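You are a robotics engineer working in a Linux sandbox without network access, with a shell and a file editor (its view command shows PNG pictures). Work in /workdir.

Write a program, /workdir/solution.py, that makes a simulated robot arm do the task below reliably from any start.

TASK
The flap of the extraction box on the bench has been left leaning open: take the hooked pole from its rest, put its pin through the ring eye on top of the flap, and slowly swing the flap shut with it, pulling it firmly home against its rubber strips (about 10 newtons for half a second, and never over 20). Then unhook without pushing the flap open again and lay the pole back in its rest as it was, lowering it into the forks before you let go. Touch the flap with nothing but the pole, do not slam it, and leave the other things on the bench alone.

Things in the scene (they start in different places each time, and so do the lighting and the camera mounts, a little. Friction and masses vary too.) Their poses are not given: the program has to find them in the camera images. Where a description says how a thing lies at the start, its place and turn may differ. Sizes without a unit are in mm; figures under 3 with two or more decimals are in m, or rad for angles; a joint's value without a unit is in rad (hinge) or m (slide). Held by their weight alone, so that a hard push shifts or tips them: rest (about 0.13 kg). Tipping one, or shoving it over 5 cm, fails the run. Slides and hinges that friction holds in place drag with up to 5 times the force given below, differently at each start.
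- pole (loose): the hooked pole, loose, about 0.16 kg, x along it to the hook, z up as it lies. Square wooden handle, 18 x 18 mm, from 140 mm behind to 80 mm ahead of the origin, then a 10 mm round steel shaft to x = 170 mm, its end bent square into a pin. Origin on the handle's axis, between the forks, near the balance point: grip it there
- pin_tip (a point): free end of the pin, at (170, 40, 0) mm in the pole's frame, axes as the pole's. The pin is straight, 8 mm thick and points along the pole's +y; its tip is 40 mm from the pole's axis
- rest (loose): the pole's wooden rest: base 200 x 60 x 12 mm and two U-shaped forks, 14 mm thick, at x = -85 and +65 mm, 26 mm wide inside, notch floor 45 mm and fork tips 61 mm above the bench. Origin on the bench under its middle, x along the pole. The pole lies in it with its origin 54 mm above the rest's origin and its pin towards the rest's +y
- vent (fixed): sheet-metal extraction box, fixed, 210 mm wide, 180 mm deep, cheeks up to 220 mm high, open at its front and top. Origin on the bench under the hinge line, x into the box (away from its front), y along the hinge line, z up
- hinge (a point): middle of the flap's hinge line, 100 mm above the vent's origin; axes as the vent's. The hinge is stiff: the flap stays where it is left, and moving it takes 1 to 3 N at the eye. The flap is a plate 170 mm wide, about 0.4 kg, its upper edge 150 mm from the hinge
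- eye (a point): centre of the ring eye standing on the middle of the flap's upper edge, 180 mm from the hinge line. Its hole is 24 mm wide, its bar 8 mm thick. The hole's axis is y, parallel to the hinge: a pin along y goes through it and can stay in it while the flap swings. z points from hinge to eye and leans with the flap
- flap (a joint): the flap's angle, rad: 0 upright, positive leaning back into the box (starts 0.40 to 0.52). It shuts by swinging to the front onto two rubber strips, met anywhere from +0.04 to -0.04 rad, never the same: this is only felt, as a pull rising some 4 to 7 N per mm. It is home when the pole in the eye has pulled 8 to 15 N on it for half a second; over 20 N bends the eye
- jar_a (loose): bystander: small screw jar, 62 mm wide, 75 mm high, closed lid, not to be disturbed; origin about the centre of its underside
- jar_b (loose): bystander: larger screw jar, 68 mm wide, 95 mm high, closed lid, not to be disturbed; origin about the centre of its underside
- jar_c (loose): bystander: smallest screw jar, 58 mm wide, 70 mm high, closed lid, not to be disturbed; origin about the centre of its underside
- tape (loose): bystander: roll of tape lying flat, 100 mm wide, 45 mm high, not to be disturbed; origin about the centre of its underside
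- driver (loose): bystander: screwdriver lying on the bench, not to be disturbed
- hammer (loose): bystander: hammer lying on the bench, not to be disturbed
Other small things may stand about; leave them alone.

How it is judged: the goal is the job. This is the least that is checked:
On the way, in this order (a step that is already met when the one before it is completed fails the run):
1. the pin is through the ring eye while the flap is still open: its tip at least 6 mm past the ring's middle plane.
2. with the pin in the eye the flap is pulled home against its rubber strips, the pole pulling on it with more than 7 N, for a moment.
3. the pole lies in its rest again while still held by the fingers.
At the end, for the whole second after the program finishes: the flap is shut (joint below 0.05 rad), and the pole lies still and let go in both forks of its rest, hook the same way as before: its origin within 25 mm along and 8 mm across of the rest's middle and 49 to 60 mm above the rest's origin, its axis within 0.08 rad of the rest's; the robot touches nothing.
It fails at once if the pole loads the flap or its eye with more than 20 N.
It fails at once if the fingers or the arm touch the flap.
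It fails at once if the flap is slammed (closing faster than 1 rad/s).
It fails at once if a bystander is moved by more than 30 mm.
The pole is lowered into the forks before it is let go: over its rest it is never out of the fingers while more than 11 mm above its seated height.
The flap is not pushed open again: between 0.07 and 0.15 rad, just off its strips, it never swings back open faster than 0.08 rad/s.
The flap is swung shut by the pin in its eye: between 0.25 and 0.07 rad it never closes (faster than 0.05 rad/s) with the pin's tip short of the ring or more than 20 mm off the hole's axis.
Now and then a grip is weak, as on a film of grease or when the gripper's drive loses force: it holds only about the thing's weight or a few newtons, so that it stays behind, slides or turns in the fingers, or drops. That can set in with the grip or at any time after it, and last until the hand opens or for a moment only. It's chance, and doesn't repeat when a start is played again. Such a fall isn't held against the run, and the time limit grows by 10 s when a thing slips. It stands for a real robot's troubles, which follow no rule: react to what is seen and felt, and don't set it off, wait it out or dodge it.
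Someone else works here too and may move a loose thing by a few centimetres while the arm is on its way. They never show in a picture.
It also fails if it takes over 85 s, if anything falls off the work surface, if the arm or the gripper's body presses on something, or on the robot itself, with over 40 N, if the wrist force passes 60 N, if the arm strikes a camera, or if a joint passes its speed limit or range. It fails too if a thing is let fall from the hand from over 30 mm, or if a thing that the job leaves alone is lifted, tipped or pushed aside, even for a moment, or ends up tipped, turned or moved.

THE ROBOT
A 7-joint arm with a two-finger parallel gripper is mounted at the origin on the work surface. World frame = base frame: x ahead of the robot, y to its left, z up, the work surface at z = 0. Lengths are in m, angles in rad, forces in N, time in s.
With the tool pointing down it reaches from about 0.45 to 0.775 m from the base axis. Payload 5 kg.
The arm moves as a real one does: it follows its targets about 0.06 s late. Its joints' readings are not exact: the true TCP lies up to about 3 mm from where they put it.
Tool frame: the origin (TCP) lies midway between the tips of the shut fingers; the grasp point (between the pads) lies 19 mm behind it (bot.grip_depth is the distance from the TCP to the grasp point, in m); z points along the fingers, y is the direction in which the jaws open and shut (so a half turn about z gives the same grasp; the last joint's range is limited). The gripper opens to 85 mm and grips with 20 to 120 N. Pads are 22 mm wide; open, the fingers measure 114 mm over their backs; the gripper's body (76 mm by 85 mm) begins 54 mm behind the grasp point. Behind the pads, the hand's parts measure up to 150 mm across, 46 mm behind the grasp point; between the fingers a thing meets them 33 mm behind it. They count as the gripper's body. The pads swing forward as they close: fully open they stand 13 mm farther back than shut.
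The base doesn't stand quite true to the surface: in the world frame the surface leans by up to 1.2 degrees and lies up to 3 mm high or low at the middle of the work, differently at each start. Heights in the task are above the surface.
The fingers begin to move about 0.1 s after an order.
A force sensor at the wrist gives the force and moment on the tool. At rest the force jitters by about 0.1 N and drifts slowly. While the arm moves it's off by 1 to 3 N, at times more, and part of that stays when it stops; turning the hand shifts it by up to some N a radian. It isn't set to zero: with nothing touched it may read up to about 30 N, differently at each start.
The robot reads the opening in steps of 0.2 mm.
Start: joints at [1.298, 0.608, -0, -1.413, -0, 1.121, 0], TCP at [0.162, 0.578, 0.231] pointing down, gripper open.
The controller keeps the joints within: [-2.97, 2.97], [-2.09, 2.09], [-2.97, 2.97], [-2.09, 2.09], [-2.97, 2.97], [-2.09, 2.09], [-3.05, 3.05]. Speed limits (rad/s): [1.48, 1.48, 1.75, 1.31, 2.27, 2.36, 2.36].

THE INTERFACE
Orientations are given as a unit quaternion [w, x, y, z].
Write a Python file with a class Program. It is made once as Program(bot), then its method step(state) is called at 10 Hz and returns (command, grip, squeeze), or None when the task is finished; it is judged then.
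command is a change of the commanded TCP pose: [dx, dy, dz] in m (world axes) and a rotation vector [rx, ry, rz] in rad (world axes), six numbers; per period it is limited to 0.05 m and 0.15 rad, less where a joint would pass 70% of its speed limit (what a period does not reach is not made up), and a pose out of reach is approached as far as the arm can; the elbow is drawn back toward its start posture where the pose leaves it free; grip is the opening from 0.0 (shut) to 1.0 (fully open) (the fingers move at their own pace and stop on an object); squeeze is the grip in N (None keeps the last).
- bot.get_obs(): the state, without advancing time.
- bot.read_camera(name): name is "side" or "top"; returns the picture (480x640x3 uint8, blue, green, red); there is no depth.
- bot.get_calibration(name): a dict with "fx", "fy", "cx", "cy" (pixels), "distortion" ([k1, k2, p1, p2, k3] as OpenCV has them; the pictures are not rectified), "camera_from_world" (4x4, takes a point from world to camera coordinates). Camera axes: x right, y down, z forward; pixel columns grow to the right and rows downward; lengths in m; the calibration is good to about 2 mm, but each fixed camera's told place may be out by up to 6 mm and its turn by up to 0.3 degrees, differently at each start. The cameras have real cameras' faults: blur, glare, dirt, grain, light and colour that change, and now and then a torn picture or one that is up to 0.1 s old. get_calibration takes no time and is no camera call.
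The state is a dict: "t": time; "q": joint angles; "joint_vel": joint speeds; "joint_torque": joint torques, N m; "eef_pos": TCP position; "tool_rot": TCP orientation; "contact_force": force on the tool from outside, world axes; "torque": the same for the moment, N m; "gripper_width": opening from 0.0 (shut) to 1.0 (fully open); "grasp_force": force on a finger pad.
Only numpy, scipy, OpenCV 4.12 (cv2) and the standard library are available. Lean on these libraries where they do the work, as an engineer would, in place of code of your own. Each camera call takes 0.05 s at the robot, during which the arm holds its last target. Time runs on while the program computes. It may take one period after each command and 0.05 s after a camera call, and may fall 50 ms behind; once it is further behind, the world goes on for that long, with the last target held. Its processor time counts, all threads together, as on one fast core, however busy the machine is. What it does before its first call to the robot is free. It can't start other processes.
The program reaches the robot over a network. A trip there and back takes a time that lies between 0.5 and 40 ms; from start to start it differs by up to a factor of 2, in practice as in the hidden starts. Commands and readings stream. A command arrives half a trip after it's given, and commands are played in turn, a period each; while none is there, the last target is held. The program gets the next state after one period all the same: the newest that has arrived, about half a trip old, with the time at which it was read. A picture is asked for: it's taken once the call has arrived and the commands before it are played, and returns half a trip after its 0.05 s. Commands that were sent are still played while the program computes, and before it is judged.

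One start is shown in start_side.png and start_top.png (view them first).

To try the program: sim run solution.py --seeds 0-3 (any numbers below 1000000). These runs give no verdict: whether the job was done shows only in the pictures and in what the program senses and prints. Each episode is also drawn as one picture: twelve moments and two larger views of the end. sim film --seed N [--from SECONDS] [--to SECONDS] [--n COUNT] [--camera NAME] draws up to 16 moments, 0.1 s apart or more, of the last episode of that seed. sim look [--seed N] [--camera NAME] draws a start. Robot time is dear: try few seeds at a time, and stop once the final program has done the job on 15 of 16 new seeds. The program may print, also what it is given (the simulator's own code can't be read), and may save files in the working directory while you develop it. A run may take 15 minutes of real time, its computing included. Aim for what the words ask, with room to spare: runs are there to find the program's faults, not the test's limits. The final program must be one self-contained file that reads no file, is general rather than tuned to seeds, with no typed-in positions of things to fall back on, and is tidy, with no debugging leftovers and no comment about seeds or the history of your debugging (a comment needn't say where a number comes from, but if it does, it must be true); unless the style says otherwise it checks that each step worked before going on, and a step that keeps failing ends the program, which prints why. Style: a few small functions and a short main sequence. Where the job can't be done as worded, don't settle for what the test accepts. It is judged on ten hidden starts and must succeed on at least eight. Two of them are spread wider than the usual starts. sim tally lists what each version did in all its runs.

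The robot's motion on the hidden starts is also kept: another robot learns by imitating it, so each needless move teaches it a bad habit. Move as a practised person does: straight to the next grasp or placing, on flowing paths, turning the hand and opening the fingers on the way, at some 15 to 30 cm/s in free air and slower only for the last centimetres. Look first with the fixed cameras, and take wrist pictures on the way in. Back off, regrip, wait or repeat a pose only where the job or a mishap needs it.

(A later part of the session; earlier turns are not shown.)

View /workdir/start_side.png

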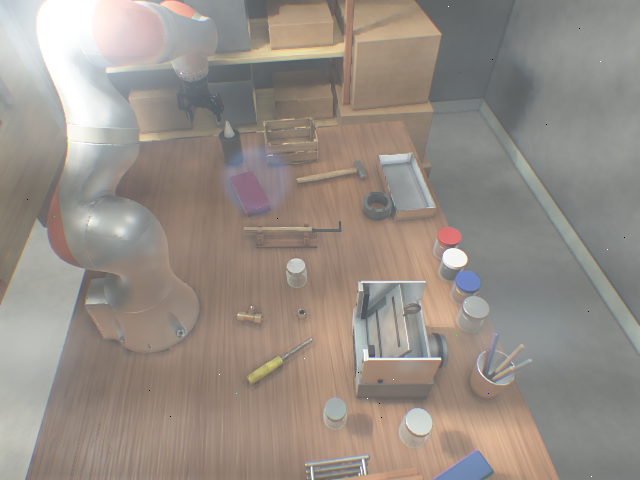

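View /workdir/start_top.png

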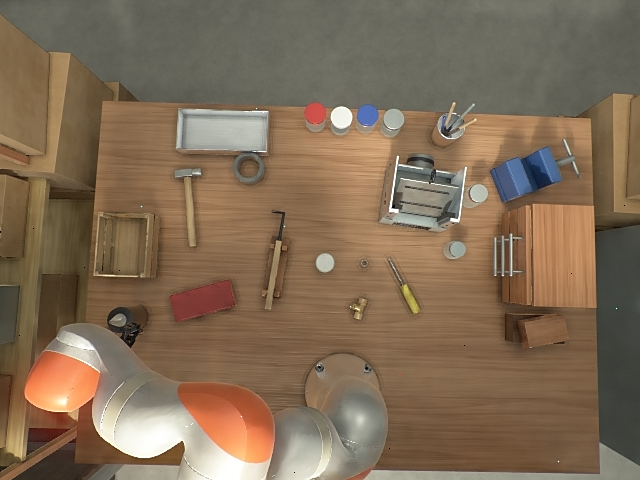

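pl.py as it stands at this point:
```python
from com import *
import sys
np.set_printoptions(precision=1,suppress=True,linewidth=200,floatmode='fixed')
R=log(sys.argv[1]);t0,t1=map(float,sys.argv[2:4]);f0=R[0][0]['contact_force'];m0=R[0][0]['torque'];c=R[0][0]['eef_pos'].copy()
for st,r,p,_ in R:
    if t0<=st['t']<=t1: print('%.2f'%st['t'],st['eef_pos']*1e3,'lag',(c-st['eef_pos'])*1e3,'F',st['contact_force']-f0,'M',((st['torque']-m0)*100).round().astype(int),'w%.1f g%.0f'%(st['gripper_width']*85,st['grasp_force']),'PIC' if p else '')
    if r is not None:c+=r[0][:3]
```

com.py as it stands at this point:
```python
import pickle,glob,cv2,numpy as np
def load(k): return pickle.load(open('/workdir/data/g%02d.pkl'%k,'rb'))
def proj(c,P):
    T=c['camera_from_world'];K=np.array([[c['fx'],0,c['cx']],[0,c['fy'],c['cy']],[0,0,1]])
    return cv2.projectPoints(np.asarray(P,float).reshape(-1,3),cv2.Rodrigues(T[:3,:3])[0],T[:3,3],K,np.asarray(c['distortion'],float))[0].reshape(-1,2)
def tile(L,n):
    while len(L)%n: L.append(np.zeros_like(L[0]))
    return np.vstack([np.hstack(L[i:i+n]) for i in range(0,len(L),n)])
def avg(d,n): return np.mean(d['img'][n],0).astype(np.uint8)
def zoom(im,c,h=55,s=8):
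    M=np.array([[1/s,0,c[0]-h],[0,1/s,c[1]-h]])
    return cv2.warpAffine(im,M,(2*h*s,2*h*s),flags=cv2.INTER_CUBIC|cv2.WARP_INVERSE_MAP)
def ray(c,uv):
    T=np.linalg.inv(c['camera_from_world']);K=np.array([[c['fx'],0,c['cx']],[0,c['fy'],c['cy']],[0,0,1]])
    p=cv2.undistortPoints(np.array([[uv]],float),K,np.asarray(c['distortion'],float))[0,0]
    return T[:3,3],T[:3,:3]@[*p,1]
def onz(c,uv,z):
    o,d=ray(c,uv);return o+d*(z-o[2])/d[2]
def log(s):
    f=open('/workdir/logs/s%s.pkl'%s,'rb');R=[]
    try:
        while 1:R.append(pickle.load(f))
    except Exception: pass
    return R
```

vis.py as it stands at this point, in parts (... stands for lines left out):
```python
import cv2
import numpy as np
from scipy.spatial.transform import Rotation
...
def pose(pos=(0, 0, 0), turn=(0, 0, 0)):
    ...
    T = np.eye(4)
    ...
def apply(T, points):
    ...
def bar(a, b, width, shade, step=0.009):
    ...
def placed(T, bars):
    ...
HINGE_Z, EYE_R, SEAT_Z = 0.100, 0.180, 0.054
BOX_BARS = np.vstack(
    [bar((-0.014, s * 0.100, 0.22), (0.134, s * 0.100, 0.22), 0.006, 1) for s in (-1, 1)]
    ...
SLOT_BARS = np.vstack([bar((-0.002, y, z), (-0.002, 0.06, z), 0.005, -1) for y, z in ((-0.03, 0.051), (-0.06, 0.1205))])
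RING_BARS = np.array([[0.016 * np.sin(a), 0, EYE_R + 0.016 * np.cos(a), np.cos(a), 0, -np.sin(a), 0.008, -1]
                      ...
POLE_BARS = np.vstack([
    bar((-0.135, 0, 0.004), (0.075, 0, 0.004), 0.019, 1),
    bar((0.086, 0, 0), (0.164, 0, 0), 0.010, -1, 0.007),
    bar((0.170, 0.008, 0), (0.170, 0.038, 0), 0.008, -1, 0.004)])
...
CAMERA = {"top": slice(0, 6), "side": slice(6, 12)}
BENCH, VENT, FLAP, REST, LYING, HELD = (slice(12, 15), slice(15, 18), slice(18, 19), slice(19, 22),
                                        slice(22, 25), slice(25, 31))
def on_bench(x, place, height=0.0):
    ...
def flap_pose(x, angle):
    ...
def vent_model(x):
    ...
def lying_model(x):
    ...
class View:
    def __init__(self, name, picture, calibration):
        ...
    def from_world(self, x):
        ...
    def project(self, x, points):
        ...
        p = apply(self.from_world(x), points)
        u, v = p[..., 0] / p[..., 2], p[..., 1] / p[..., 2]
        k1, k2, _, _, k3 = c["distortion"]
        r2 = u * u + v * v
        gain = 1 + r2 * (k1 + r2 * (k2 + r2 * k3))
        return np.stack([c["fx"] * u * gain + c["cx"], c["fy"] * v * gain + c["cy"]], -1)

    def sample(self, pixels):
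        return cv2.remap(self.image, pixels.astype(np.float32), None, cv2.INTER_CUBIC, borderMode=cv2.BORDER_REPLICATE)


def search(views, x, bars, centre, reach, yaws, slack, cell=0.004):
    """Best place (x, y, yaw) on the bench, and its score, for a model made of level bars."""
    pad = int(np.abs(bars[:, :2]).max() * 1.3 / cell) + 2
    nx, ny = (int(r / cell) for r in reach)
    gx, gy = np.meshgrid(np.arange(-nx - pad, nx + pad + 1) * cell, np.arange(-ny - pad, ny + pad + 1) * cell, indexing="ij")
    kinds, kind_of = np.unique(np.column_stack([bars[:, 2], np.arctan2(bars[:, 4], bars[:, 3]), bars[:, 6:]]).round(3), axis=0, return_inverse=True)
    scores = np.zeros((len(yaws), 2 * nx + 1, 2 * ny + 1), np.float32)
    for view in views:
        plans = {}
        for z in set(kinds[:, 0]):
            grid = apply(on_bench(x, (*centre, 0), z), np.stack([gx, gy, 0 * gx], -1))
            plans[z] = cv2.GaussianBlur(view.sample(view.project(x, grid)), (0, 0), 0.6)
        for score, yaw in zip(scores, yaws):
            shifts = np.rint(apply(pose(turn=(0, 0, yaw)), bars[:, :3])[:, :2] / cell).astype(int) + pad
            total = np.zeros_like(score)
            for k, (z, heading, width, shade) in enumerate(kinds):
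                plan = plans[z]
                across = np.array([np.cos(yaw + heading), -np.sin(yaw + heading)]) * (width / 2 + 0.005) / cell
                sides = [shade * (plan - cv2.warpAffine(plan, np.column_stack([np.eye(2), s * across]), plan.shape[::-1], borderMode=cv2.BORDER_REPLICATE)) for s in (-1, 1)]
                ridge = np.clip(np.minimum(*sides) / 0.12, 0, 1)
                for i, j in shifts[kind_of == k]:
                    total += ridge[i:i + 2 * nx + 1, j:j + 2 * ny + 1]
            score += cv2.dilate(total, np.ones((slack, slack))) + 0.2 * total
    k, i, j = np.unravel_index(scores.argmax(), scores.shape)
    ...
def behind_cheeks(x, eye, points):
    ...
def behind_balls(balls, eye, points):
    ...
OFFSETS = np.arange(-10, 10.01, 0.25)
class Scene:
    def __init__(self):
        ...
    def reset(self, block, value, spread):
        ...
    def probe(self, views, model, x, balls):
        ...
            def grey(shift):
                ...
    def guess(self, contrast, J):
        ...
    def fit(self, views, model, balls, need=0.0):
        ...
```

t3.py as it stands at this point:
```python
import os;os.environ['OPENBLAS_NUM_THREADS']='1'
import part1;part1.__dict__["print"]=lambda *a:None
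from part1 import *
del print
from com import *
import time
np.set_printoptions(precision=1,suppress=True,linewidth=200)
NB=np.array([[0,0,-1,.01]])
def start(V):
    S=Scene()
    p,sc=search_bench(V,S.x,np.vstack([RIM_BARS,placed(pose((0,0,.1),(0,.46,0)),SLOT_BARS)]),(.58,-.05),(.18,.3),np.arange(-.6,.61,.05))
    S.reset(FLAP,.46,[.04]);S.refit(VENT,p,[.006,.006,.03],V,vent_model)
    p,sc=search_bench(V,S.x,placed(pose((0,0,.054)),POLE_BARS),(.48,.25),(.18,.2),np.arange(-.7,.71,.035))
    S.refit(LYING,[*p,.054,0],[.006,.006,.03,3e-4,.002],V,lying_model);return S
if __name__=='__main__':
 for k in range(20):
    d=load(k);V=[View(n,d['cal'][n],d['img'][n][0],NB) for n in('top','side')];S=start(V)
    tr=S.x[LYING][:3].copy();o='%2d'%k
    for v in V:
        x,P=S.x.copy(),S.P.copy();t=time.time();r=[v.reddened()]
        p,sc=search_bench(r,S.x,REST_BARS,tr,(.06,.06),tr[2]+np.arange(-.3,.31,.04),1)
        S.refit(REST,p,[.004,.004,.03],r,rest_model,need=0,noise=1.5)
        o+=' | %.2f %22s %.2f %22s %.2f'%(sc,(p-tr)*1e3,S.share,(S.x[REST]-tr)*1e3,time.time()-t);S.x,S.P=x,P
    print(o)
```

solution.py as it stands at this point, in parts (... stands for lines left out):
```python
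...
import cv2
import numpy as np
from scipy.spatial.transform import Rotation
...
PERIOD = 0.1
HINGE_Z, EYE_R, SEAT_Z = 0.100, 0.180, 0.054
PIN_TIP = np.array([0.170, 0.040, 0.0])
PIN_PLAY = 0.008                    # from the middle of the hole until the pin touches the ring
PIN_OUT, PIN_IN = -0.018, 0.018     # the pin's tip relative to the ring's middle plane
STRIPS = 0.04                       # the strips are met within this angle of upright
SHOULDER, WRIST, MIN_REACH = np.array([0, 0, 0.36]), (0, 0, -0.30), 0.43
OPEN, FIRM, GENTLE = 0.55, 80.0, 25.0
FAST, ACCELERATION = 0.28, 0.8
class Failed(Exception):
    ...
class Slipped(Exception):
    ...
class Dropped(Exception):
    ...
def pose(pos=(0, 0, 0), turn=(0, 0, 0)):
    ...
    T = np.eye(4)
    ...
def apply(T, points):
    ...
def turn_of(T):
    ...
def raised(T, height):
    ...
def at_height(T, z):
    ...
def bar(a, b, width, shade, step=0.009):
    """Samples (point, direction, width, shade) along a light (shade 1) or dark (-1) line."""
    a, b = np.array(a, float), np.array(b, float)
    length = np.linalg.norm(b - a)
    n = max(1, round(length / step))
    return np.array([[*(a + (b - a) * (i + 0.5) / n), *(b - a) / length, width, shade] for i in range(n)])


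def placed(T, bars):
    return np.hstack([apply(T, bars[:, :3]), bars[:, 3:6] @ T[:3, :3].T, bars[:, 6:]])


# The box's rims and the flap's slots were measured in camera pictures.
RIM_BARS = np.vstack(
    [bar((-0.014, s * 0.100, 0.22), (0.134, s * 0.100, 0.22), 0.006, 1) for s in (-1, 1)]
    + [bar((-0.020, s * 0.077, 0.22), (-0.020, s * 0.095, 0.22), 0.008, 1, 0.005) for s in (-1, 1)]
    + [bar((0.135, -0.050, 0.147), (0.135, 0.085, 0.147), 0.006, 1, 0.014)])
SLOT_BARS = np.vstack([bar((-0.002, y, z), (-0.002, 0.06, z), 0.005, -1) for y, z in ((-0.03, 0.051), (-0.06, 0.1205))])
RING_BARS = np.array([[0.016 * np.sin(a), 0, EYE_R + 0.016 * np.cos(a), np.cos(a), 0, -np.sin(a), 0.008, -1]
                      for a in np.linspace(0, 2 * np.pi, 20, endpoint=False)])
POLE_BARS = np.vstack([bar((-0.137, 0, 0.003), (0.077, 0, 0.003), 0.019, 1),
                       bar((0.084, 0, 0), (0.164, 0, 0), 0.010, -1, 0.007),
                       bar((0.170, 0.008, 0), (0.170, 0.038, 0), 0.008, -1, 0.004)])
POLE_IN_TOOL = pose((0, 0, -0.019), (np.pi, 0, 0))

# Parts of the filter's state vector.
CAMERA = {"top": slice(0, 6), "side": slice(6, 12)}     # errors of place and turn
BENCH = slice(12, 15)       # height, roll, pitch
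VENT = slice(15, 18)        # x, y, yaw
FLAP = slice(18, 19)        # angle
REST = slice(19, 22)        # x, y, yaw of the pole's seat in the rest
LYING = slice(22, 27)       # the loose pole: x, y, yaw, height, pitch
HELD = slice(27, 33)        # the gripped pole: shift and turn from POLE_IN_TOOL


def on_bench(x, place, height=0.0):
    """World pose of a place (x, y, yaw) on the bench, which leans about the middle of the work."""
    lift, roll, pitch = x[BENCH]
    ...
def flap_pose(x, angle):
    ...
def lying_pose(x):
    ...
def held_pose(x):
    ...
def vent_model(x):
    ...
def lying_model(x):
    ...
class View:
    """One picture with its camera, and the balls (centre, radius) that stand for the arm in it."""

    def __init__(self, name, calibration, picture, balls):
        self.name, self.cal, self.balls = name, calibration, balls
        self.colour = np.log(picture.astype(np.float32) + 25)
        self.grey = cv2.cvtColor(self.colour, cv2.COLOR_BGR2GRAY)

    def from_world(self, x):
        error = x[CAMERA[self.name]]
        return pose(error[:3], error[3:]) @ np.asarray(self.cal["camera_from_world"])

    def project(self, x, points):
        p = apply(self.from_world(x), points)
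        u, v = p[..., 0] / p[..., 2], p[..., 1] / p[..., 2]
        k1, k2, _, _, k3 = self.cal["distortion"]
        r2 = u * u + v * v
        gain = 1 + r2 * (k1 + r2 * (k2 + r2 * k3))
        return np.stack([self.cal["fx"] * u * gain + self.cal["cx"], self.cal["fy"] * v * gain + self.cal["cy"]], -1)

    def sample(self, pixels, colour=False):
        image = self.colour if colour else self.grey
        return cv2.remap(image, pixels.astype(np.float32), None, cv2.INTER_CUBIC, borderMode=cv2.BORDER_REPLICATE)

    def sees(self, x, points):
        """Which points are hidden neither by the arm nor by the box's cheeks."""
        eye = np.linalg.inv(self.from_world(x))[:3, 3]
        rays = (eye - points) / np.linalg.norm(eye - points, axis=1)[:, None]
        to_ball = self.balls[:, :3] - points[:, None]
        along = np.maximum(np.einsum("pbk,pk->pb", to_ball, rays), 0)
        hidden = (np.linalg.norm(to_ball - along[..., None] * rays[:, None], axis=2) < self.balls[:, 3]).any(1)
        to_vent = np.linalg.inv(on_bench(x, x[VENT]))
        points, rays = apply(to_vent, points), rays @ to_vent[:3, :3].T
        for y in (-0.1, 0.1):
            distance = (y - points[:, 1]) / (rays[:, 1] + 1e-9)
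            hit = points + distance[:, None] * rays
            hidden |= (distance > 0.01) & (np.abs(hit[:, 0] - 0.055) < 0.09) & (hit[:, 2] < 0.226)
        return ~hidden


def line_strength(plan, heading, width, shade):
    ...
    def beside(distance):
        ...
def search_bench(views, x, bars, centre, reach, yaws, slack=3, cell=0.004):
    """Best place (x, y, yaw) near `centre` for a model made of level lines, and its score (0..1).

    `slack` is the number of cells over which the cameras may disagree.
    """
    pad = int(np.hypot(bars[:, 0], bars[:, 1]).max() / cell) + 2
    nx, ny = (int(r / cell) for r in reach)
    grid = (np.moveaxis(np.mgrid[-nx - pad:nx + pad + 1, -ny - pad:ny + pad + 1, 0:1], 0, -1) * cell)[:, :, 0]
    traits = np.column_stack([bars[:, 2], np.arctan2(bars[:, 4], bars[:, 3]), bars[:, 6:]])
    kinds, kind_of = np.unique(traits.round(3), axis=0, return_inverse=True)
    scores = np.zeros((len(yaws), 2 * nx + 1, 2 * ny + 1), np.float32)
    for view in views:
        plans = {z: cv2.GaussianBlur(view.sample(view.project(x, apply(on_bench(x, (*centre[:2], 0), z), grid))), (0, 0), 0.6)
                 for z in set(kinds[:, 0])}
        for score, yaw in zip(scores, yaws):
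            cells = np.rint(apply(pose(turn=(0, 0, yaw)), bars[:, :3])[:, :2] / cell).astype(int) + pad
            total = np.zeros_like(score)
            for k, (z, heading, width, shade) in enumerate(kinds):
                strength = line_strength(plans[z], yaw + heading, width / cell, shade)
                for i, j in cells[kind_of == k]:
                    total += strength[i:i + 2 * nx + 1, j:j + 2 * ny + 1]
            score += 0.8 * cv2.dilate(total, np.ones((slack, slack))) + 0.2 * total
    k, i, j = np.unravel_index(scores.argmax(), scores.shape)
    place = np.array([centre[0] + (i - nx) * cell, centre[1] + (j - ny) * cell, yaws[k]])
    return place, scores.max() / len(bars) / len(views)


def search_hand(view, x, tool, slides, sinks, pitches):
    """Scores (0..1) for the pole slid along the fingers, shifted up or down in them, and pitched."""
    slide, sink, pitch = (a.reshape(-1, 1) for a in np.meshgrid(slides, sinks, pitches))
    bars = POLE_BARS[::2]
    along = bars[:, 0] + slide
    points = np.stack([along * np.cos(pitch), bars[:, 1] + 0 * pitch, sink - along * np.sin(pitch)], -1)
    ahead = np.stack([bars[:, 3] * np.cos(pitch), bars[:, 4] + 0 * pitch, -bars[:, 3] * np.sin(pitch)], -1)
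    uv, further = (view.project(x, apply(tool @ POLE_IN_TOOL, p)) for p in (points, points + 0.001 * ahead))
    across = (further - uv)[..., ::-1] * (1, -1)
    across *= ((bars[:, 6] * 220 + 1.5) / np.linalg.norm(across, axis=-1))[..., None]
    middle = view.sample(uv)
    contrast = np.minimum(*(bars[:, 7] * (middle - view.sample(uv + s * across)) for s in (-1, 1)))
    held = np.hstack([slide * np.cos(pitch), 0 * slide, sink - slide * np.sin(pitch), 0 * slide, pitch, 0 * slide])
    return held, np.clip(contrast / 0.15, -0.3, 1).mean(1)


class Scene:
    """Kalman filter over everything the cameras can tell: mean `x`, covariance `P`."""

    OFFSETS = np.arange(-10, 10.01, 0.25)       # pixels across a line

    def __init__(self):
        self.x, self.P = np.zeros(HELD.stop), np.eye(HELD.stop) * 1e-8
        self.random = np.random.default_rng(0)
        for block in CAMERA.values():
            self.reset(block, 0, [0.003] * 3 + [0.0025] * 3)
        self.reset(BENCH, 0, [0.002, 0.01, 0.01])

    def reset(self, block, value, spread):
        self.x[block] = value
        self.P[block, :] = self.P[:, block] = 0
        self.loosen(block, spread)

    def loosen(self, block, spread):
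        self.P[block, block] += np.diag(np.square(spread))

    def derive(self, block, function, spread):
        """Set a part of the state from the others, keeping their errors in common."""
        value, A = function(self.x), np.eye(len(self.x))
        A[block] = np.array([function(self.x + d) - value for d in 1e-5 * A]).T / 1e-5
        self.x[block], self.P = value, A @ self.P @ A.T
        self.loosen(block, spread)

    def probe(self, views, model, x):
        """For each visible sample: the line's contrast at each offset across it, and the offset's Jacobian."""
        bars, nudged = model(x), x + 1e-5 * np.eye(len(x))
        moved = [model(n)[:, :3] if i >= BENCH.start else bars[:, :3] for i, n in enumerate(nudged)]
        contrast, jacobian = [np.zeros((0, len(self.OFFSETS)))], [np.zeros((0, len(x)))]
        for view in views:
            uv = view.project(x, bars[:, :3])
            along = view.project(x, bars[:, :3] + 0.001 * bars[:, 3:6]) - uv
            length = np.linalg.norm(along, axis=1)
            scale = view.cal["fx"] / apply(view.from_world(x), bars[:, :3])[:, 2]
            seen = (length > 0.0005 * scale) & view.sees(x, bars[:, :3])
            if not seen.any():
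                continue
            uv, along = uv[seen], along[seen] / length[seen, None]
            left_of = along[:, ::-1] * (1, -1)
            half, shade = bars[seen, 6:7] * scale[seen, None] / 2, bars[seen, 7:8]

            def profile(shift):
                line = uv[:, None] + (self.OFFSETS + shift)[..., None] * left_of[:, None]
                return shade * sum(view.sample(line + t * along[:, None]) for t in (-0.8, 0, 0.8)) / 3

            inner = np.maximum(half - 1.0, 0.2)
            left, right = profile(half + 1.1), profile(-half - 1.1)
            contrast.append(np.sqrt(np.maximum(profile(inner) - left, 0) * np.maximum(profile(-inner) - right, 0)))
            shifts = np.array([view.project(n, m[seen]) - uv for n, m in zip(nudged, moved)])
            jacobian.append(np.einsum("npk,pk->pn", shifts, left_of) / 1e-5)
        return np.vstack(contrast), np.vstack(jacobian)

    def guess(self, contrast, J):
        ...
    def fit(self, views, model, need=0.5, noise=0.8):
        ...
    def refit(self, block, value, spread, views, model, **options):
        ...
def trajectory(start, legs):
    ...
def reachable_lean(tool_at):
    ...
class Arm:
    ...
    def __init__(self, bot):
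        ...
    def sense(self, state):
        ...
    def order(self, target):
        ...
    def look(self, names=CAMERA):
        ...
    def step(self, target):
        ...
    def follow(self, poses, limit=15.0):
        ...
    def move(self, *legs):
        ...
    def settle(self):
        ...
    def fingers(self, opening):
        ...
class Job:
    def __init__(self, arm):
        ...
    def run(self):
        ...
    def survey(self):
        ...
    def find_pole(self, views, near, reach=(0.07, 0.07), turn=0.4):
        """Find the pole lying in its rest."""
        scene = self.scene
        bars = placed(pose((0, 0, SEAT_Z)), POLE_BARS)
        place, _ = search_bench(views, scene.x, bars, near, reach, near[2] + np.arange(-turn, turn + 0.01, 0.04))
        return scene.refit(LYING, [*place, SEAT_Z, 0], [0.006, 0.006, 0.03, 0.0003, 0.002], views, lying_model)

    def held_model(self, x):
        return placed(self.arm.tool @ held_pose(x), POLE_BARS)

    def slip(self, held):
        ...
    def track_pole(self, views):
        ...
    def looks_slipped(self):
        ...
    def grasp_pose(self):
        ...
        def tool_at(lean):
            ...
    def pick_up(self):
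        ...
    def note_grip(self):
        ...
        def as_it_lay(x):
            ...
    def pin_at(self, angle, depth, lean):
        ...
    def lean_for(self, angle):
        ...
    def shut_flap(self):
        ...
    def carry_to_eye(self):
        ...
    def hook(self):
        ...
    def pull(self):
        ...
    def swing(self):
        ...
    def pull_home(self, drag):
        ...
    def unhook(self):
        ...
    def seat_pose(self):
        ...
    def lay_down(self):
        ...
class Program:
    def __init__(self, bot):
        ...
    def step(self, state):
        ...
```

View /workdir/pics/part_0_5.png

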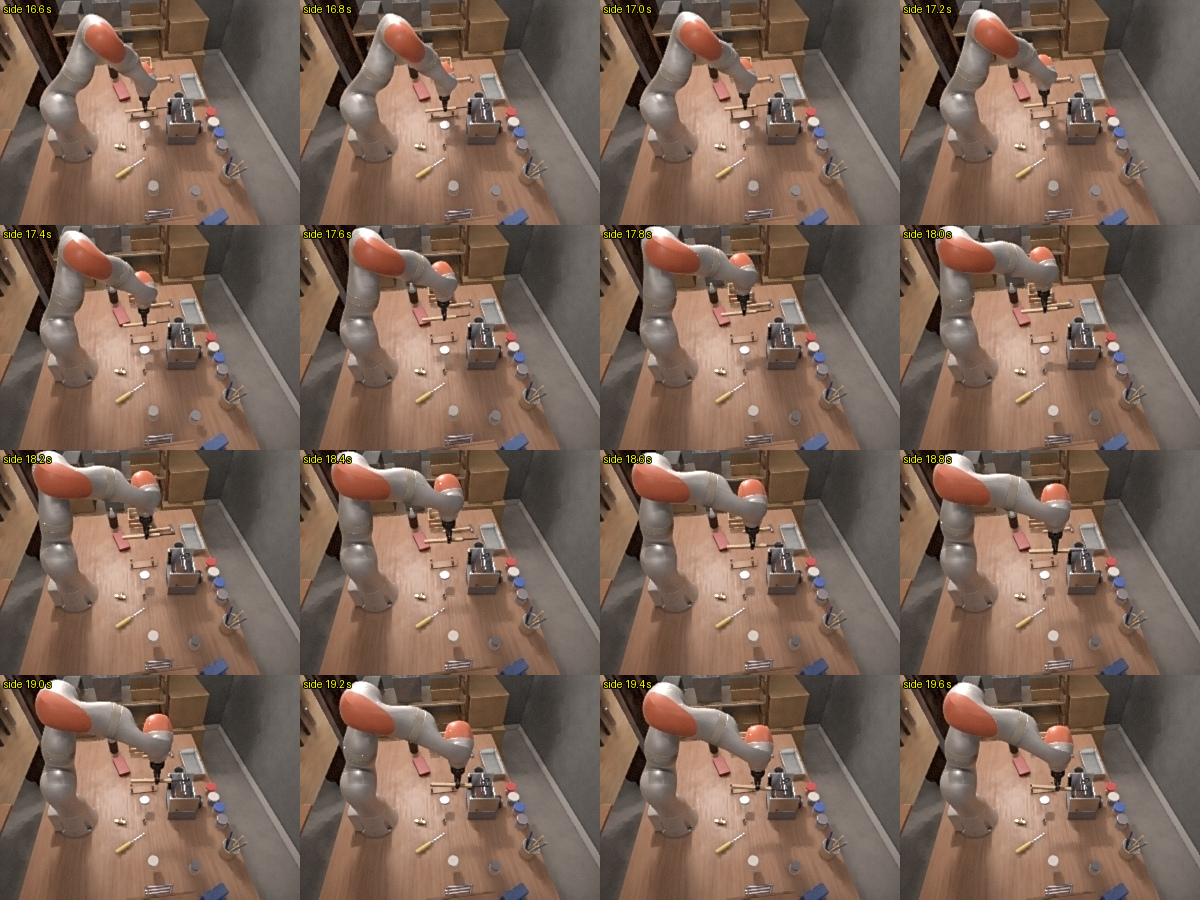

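```bash
cd /workdir; for s in 4 6 7; do python3 pl.py $s 0 30 | grep -o 'w[0-9.]* g[0-9]*' | uniq -c | tr -s ' ' | tr '\n' ';'; echo; done
cat > ed.py <<'E'
class Ed:
    def __init__(s,f='solution.py'): s.f=f;s.s=open(f).read()
    def cut(s,a,b,new=''):
        assert s.s.count(a)==1,(s.s.count(a),a);i=s.s.index(a);j=s.s.index(b,i) if b else len(s.s);s.s=s.s[:i]+new+s.s[j:]
    def rep(s,a,b):
        assert s.s.count(a)==1,(s.s.count(a),a);s.s=s.s.replace(a,b)
    def save(s): open(s.f,'w').write(s.s)
E
python3 - <<'E'
from ed import Ed
e=Ed()
e.cut('    """Samples (point, direction','    a, b = np.array','''    """Samples (point, direction, width, shade) along a line.

    Shade 1 is a light line, -1 a dark one, 0 a square bar of any colour or, with no width, an edge.
    """
''')
e.cut('POLE_BARS =','POLE_IN_TOOL','''SHAFT_BARS = bar((0.086, 0, 0), (0.164, 0, 0), 0.010, -1, 0.007)
PIN_BARS = bar((0.170, 0.008, 0), (0.170, 0.038, 0), 0.008, -1, 0.004)
HANDLE_BARS = np.vstack([bar((-0.137, 0, 0), (0.077, 0, 0), 0.018, 0)]
                        + [bar((x, -0.006, 0.009), (x, 0.006, 0.009), 0, 0, 0.004) for x in (-0.14, 0.08)]
                        + [bar((x, -0.009, -0.006), (x, -0.009, 0.006), 0, 0, 0.006) for x in (-0.14, 0.08)])
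HELD_BARS = np.vstack([HANDLE_BARS, SHAFT_BARS])        # without the pin, which is lost against the box
POLE_BARS = np.vstack([HELD_BARS, PIN_BARS])
POLE_FROM_ABOVE = np.vstack([bar((-0.137, 0, 0.003), (0.077, 0, 0.003), 0.019, 1), SHAFT_BARS, PIN_BARS])
''')
e.cut('        self.colour = np.log','    def from_world','''        logs = cv2.log(picture.astype(np.float32) + 25)
        self.image = cv2.transform(logs, np.array([[0.2, 0.5, 0.3], [0, -2, 2], [-1.2, 1.2, 0]]))     # light, red, yellow

''')
e.cut('    def sample(','    def sees','''    def sample(self, pixels):
        return cv2.remap(self.image, pixels.astype(np.float32), None, cv2.INTER_CUBIC, borderMode=cv2.BORDER_REPLICATE)

    def locate(self, x, bars):
        """Each sample's pixel, the step that 1 mm along its line makes there, and its half width in pixels."""
        points, along, width, shade = bars[..., :3], bars[..., 3:6], bars[..., 6], bars[..., 7]
        uv, rays = self.project(x, points), points - self.eye(x)
        across = np.cross(along, rays)
        upright = np.abs(across[..., 2]) / np.linalg.norm(across, axis=-1)
        outline = np.where(shade == 0, upright + np.sqrt(1 - upright ** 2), 1)
        half = outline * width / 2 * self.cal["fx"] / apply(self.from_world(x), points)[..., 2]
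        return uv, self.project(x, points + 0.001 * along) - uv, half

    def contrast(self, uv, across, half, shade):
        """How strongly such a line shows at the pixels `uv`: it needs a step on both of its sides."""
        inner, sides = np.where(half > 0, np.maximum(half - 1.0, 0.2), -1.1), []
        for way in (across, -across):
            step = self.sample(uv + inner[..., None] * way) - self.sample(uv + (half + 1.1)[..., None] * way)
            any_colour = np.maximum(np.sqrt((step ** 2) @ np.float32([0.3, 1, 1])) - 0.04, 0)
            sides.append(np.where(shade == 0, any_colour, np.maximum(shade * step[..., 0], 0)))
        return np.sqrt(sides[0] * sides[1])

''')
e.rep('''    def project(self''','''    def eye(self, x):
        return np.linalg.inv(self.from_world(x))[:3, 3]

    def project(self''')
e.rep('''        eye = np.linalg.inv(self.from_world(x))[:3, 3]
        rays = (eye - points) / np.linalg.norm(eye - points, axis=1)[:, None]
''','''        rays = self.eye(x) - points
        rays /= np.linalg.norm(rays, axis=1)[:, None]
''')
e.rep('''z), grid))), (0, 0), 0.6)''','''z), grid)))[..., 0], (0, 0), 0.6)''')
e.cut('def search_hand','class Scene','''def search_hand(view, x, tool, slides, sinks, pitches):
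    """Values of HELD for the pole slid along the fingers, shifted up or down and pitched, and their scores."""
    slide, sink, pitch = (a.reshape(-1, 1) for a in np.meshgrid(slides, sinks, pitches))
    bars = HELD_BARS[HELD_BARS[:, 6] > 0][::2]
    frame, zero = tool @ POLE_IN_TOOL, 0 * pitch
    axis = np.hstack([np.cos(pitch), zero, -np.sin(pitch)])
    origin = slide * axis + np.hstack([zero, zero + x[HELD][1], sink])
    tried = np.tile(bars, (len(pitch), 1, 1))
    tried[..., :3] = apply(frame, origin[:, None] + bars[:, :1] * axis[:, None])
    tried[..., 3:6] = (axis @ frame[:3, :3].T)[:, None]
    uv, along, half = view.locate(x, tried)
    across = along[..., ::-1] * (1, -1) / np.linalg.norm(along, axis=-1, keepdims=True)
    return np.hstack([origin, zero, pitch, zero]), np.tanh(view.contrast(uv, across, half, bars[:, 7]) / 0.15).mean(1)


class RestPatch:
    """How the rest looked in one camera at the start, to find it by if it is moved."""

    CELL, SIZE = 0.002, (0.118, 0.040)

    def __init__(self, view, x):
        self.look, points = self.plan(view, x, x[REST], 0)
        pole = on_bench(x, x[REST], SEAT_Z)
        eye, flat = apply(np.linalg.inv(pole), view.eye(x)), apply(np.linalg.inv(pole), points)
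        passes = flat[..., 1] + (eye[1] - flat[..., 1]) * flat[..., 2] / (flat[..., 2] - eye[2])
        behind_pole = np.abs(passes) < 0.013 + 0.009 * abs(eye[1] / eye[2])
        self.mask = (view.sees(x, points.reshape(-1, 3)).reshape(passes.shape) & ~behind_pole)[..., None]

    def plan(self, view, x, place, reach):
        """The fine detail of the picture, laid flat at the height of the rest's base."""
        nx, ny = (round((size + reach) / self.CELL) for size in self.SIZE)
        grid = np.moveaxis(np.mgrid[-nx:nx + 1, -ny:ny + 1, 0:1], 0, -1)[:, :, 0] * self.CELL
        points = apply(on_bench(x, place, 0.012), grid)
        plan = view.sample(view.project(x, points))
        detail = cv2.GaussianBlur(plan, (0, 0), 0.8) - cv2.GaussianBlur(plan, (0, 0), 2.5)
        return np.tanh(detail / 0.06), points

    def find(self, view, x, reach, turns):
        """The rest's best place within `reach` of where it was, and the correlation there."""
        look, best = (self.look * self.mask).astype(np.float32), (None, -1)
        for turn in turns:
            place = x[REST] + (0, 0, turn)
            plan = self.plan(view, x, place, reach)[0]
            match = cv2.matchTemplate(plan, look, cv2.TM_CCORR) / (look ** 2).sum()
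            if match.max() > best[1]:
                cell = np.array(np.unravel_index(match.argmax(), match.shape)) - round(reach / self.CELL)
                best = place + pose(turn=(0, 0, place[2]))[:3, :2] @ cell * self.CELL, match.max()
        return best


''')
e.cut('''            uv = view.project(x, bars[:, :3])
            along =''','            shifts = np.array','''            uv, along, half = view.locate(x, bars)
            length = np.linalg.norm(along, axis=1)
            seen = (length > 0.45 * length.max()) & view.sees(x, bars[:, :3])
            if not seen.any():
                continue
            uv, along = uv[seen], along[seen] / length[seen, None]
            across = along[:, ::-1] * (1, -1)
            line = uv[:, None] + self.OFFSETS[:, None] * across[:, None]
            contrast.append(sum(view.contrast(line + t * along[:, None], across[:, None], half[seen, None], bars[seen, 7:])
                                for t in (-0.6, 0.6)) / 2)
''')
e.rep('shifts, left_of)','shifts, across)')
e.rep('placed(pose((0, 0, SEAT_Z)), POLE_BARS)','placed(pose((0, 0, SEAT_Z)), POLE_FROM_ABOVE)')
e.rep('held_pose(x), POLE_BARS)','held_pose(x), HELD_BARS)')
e.save()
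E
cat > rp.py <<'E'
import os;os.environ['OPENBLAS_NUM_THREADS']='1'
import solution as so,sys,time
from solution import *
from com import *
np.set_printoptions(precision=1,suppress=True,linewidth=200,floatmode='fixed')
so.__dict__['print']=lambda *a:None
class Bot:
    def get_calibration(s,n): return s.cal[n]
    def read_camera(s,n): return s.P[n]
def dr(v,x,bars,im):
    uv=v.project(x,bars[:,:3]);c=(uv.min(0)+uv.max(0))/2;z=zoom(im,c,70,3)
    for p in (uv-c+70)*3: cv2.circle(z,tuple(np.rint(p).astype(int)),1,(0,0,255),-1)
    return z
if __name__=='__main__':
 L=[]
 for s in sys.argv[1:]:
  R=log(s);b=Bot();b.cal=R[0][3];arm=Arm(b);J=Job(arm);S=J.scene;print('seed',s);held=False
  for i,(st,r,P,_) in enumerate(R):
    if st['grasp_force']<5: held=False
    if not P: continue
    b.P={n:im for _,n,im in P};arm.sense(st);t=time.time();o=''
    if i==0:
        J.survey();S.derive(REST,lambda x:x[LYING][:3],[1e-4]*3);PA=[RestPatch(v,S.x) for v in arm.look()];r0=S.x[REST].copy();o='survey %.2f'%S.share
    elif len(P)==1: o='glance %s'%J.looks_slipped()
    elif st['grasp_force']<5: o='lying %s %.2f %s'%(J.find_pole(arm.look(),S.x[LYING]),S.share,(S.x[LYING][:3]-r0)*1e3)
    elif not held: J.note_grip();held=True;o='grip %.2f %s'%(S.share,S.x[HELD]*1e3)
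    else:
        V=arm.look();ok=J.track_pole(V);o='track %s %.2f %s'%(ok,S.share,S.x[HELD]*1e3);t1=time.time()-t
        L.append(dr(V[1],S.x,J.held_model(S.x),b.P['side']))
        k=0 if st['eef_pos'][2]>.2 else 1
        x=S.x.copy();x[REST]=r0
        p,c=PA[k].find(V[k],x,.05,np.arange(-.3,.31,.02));o+=' %.2fs rest%d %.2f %s'%(t1,k,c,(p-r0)*1e3)
        x[REST]+=[0,.1*(1 if k else -1)*(1 if k else -1),0];o+=' false %.2f'%PA[k].find(V[k],x,.05,np.arange(-.3,.31,.02))[1]
    print('  %.1f %s (%.2fs)'%(st['t'],o,time.time()-t))
 cv2.imwrite('a.png',tile(L[:20],5))
E
python3 rp.py 0 1 4 5 6 7
```

View /workdir/a.png

```text
 2 w85.0 g0; 1 w77.3 g0; 1 w63.6 g0; 1 w48.9 g0; 31 w46.7 g0; 1 w38.4 g0; 1 w23.6 g0; 156 w16.7 g78; 1 w16.7 g80; 1 w16.7 g79; 1 w16.7 g78; 1 w25.0 g0; 1 w39.8 g0; 6 w46.7 g0;
 2 w85.0 g0; 1 w77.3 g0; 1 w63.6 g0; 1 w48.9 g0; 36 w46.7 g0; 1 w38.4 g0; 1 w23.6 g0; 133 w16.7 g78; 2 w16.7 g81; 1 w16.7 g78; 1 w25.0 g0; 1 w39.8 g0; 6 w46.7 g0;
 2 w85.0 g0; 1 w77.3 g0; 1 w63.6 g0; 1 w48.9 g0; 34 w46.7 g0; 1 w38.4 g0; 1 w23.6 g0; 115 w16.7 g78; 48 w16.7 g79; 1 w16.7 g80; 1 w16.7 g79; 1 w25.0 g0; 1 w39.8 g0; 6 w46.7 g0;
seed 0
  0.0 survey 0.83 (0.90s)
  2.6 lying True 0.84 [-0.8  0.9 -2.2] (0.09s)
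  4.2 grip 0.94 [-0.5  0.5 -1.0 -0.1 -2.9 -0.5] (0.03s)
  8.2 track True 0.76 [ 0.7  0.1 -0.4 -0.0 -2.4 -2.6] 0.03s rest0 0.59 [0.0 0.0 0.0] false 0.15 (0.28s)
  9.9 track True 0.79 [ 0.9  0.1  0.1 -0.0 -3.5 -2.5] 0.02s rest0 0.59 [0.0 0.0 0.0] false 0.15 (0.30s)
  18.8 track True 0.96 [ 0.4 -0.1 -0.5 -0.0 -2.9 -3.5] 0.02s rest0 0.58 [1.9 0.5 0.0] false 0.15 (0.29s)
  22.7 track True 0.93 [-0.2 -0.2 -0.5 -0.0 -3.6 -4.4] 0.03s rest1 0.67 [  1.9   0.5 -20.0] false 0.25 (0.28s)
  25.8 lying True 0.83 [ -0.4   1.4 -11.3] (0.07s)
seed 1
  0.0 survey 0.92 (0.67s)
  3.0 lying True 0.92 [ 0.8  0.5 -1.7] (0.09s)
  4.7 grip 0.92 [-0.9  0.9  0.1  0.0 -2.9 -1.3] (0.03s)
  8.4 track True 0.87 [-1.2  1.4 -0.2  0.0 -1.7 -0.9] 0.03s rest0 0.46 [-0.0 -2.0  0.0] false 0.11 (0.24s)
  10.1 track True 0.84 [-1.3  1.3 -0.2  0.1 -2.5 -1.3] 0.02s rest0 0.46 [-0.0 -2.0  0.0] false 0.11 (0.26s)
  19.9 track True 0.79 [-1.2  1.1 -0.6  0.2 -0.1 -0.7] 0.03s rest0 0.48 [-0.0 -2.0  0.0] false 0.11 (0.30s)
  23.6 track True 0.94 [-0.2  0.8 -1.0  0.2  1.0 -2.5] 0.03s rest1 0.71 [ 2.0 -2.0  0.0] false 0.22 (0.37s)
  26.8 lying True 0.94 [  1.6   2.5 -12.2] (0.10s)
seed 4
  0.0 survey 0.90 (0.96s)
  3.4 lying True 0.89 [-1.4  1.2 -8.3] (0.06s)
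  4.5 grip 0.89 [ 0.5  0.2 -1.4 -0.0 -5.8  1.7] (0.02s)
  5.0 glance False (0.02s)
  8.3 track True 0.76 [-0.4 -0.4 -1.5 -0.1 -5.5  2.1] 0.02s rest0 0.70 [0.0 0.0 0.0] false 0.16 (0.24s)
  10.6 glance False (0.02s)
  15.1 track True 0.86 [-0.4 -0.6 -1.4 -0.1 -4.8  1.3] 0.02s rest0 0.69 [0.0 0.0 0.0] false 0.16 (0.30s)
  19.5 track True 0.86 [ 0.4 -0.7 -1.1 -0.1 -5.2  1.5] 0.02s rest1 0.14 [32.7 44.6 40.0] false 0.12 (0.28s)
  22.0 lying True 0.85 [ -2.0   2.2 -20.8] (0.08s)
seed 5
  0.0 survey 0.93 (0.67s)
  3.6 lying True 0.86 [-0.9  0.8 -1.9] (0.10s)
  4.8 grip 0.85 [-0.5  0.2 -1.8 -0.0 -5.3  0.1] (0.03s)
  5.3 glance False (0.03s)
  7.8 track True 0.77 [-1.1  0.1 -1.5 -0.0 -4.5  0.3] 0.02s rest0 0.61 [0.0 0.0 0.0] false 0.16 (0.37s)
  9.6 track True 0.76 [-1.4 -0.0 -1.1 -0.1 -2.0 -0.6] 0.03s rest0 0.55 [0.0 0.0 0.0] false 0.14 (0.32s)
  12.4 track True 0.92 [-1.0 -0.2 -1.1 -0.1 -2.5 -1.1] 0.02s rest1 0.62 [0.0 0.0 0.0] false 0.25 (0.36s)
  14.9 lying True 0.89 [-1.9  0.9 -5.2] (0.10s)
  16.4 grip 0.85 [-2.2 -0.0 -1.8  0.0 -5.2  0.1] (0.03s)
  16.9 glance False (0.03s)
  19.5 track True 0.80 [ -1.9  -0.0  -4.8  -0.2 121.1  -0.4] 0.20s rest0 0.59 [0.0 0.0 0.0] false 0.16 (0.45s)
  22.3 track True 0.88 [ -1.5  -1.0  -3.8  -1.4 120.8  -3.6] 0.02s rest1 0.62 [  0.0   0.0 -20.0] false 0.23 (0.27s)
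  24.2 lying True 0.88 [  0.6   4.2 -23.1] (0.07s)
  26.0 grip 0.87 [-2.2  0.5 -2.3  0.0 -7.2  0.2] (0.03s)
  26.4 glance False (0.03s)
  29.0 track True 0.75 [-3.9  0.5 -3.9  0.1 69.9  0.3] 0.16s rest0 0.58 [ -0.0   2.0 -20.0] false 0.17 (0.41s)
  31.8 track True 0.87 [-3.4 -0.3 -2.9 -0.7 64.4 -2.8] 0.02s rest1 0.61 [  0.0   2.0 -40.0] false 0.25 (0.31s)
  33.3 lying True 0.69 [  5.5   6.1 -68.2] (0.06s)
  35.1 grip 0.53 [ 2.2 -0.6 -2.6  0.0 -7.7 -1.4] (0.02s)
  35.5 glance False (0.02s)
  35.7 track True 0.53 [ 2.7 -0.5 -2.8  0.1 -2.9 -2.7] 0.02s rest1 0.55 [  0.2   6.0 -60.0] false 0.20 (0.30s)
  38.0 lying True 0.89 [  4.6   9.8 -60.9] (0.07s)
seed 6
  0.0 survey 0.90 (0.82s)
  4.0 lying True 0.83 [ 0.2  1.4 -4.2] (0.07s)
  5.2 grip 0.79 [ 0.0  0.9  0.2 -0.0 -2.2  0.2] (0.03s)
  5.7 glance False (0.02s)
  8.2 track True 0.89 [-2.4  1.0  0.5  0.0 -0.2 -1.0] 0.02s rest0 0.32 [ -0.4  -2.0 -20.0] false 0.12 (0.27s)
  10.5 glance False (0.03s)
  14.0 track True 0.76 [-2.5  0.5  0.5  0.1  1.9 -2.9] 0.03s rest0 0.29 [ -2.4  -1.5 -20.0] false 0.11 (0.30s)
  17.8 track True 0.81 [-1.6  0.6  0.3  0.1 -0.7 -1.9] 0.02s rest1 0.59 [-0.4 -2.0  0.0] false 0.29 (0.26s)
  20.3 lying True 0.89 [ 0.1 -0.4  4.4] (0.06s)
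seed 7
  0.0 survey 0.93 (0.64s)
  3.8 lying True 0.83 [-0.2  1.1 -2.1] (0.06s)
  5.0 grip 0.74 [ 1.0  0.2 -1.6 -0.1 -4.5  1.9] (0.02s)
  5.5 glance False (0.02s)
  8.3 track True 0.64 [ 2.5  0.4 -1.3 -0.0 -4.6  1.9] 0.02s rest0 0.63 [0.0 0.0 0.0] false 0.14 (0.23s)
  10.7 glance False (0.02s)
  16.9 track True 0.78 [ 1.9 -0.0 -0.9  0.0  5.9 -1.5] 0.02s rest0 0.62 [0.0 0.0 0.0] false 0.14 (0.23s)
  20.9 track True 0.77 [ 2.1  0.0 -0.9  0.1 -1.9 -0.2] 0.02s rest1 0.62 [0.0 0.0 0.0] false 0.20 (0.24s)
  23.1 lying True 0.83 [ -0.2   1.4 -15.9] (0.06s)
```

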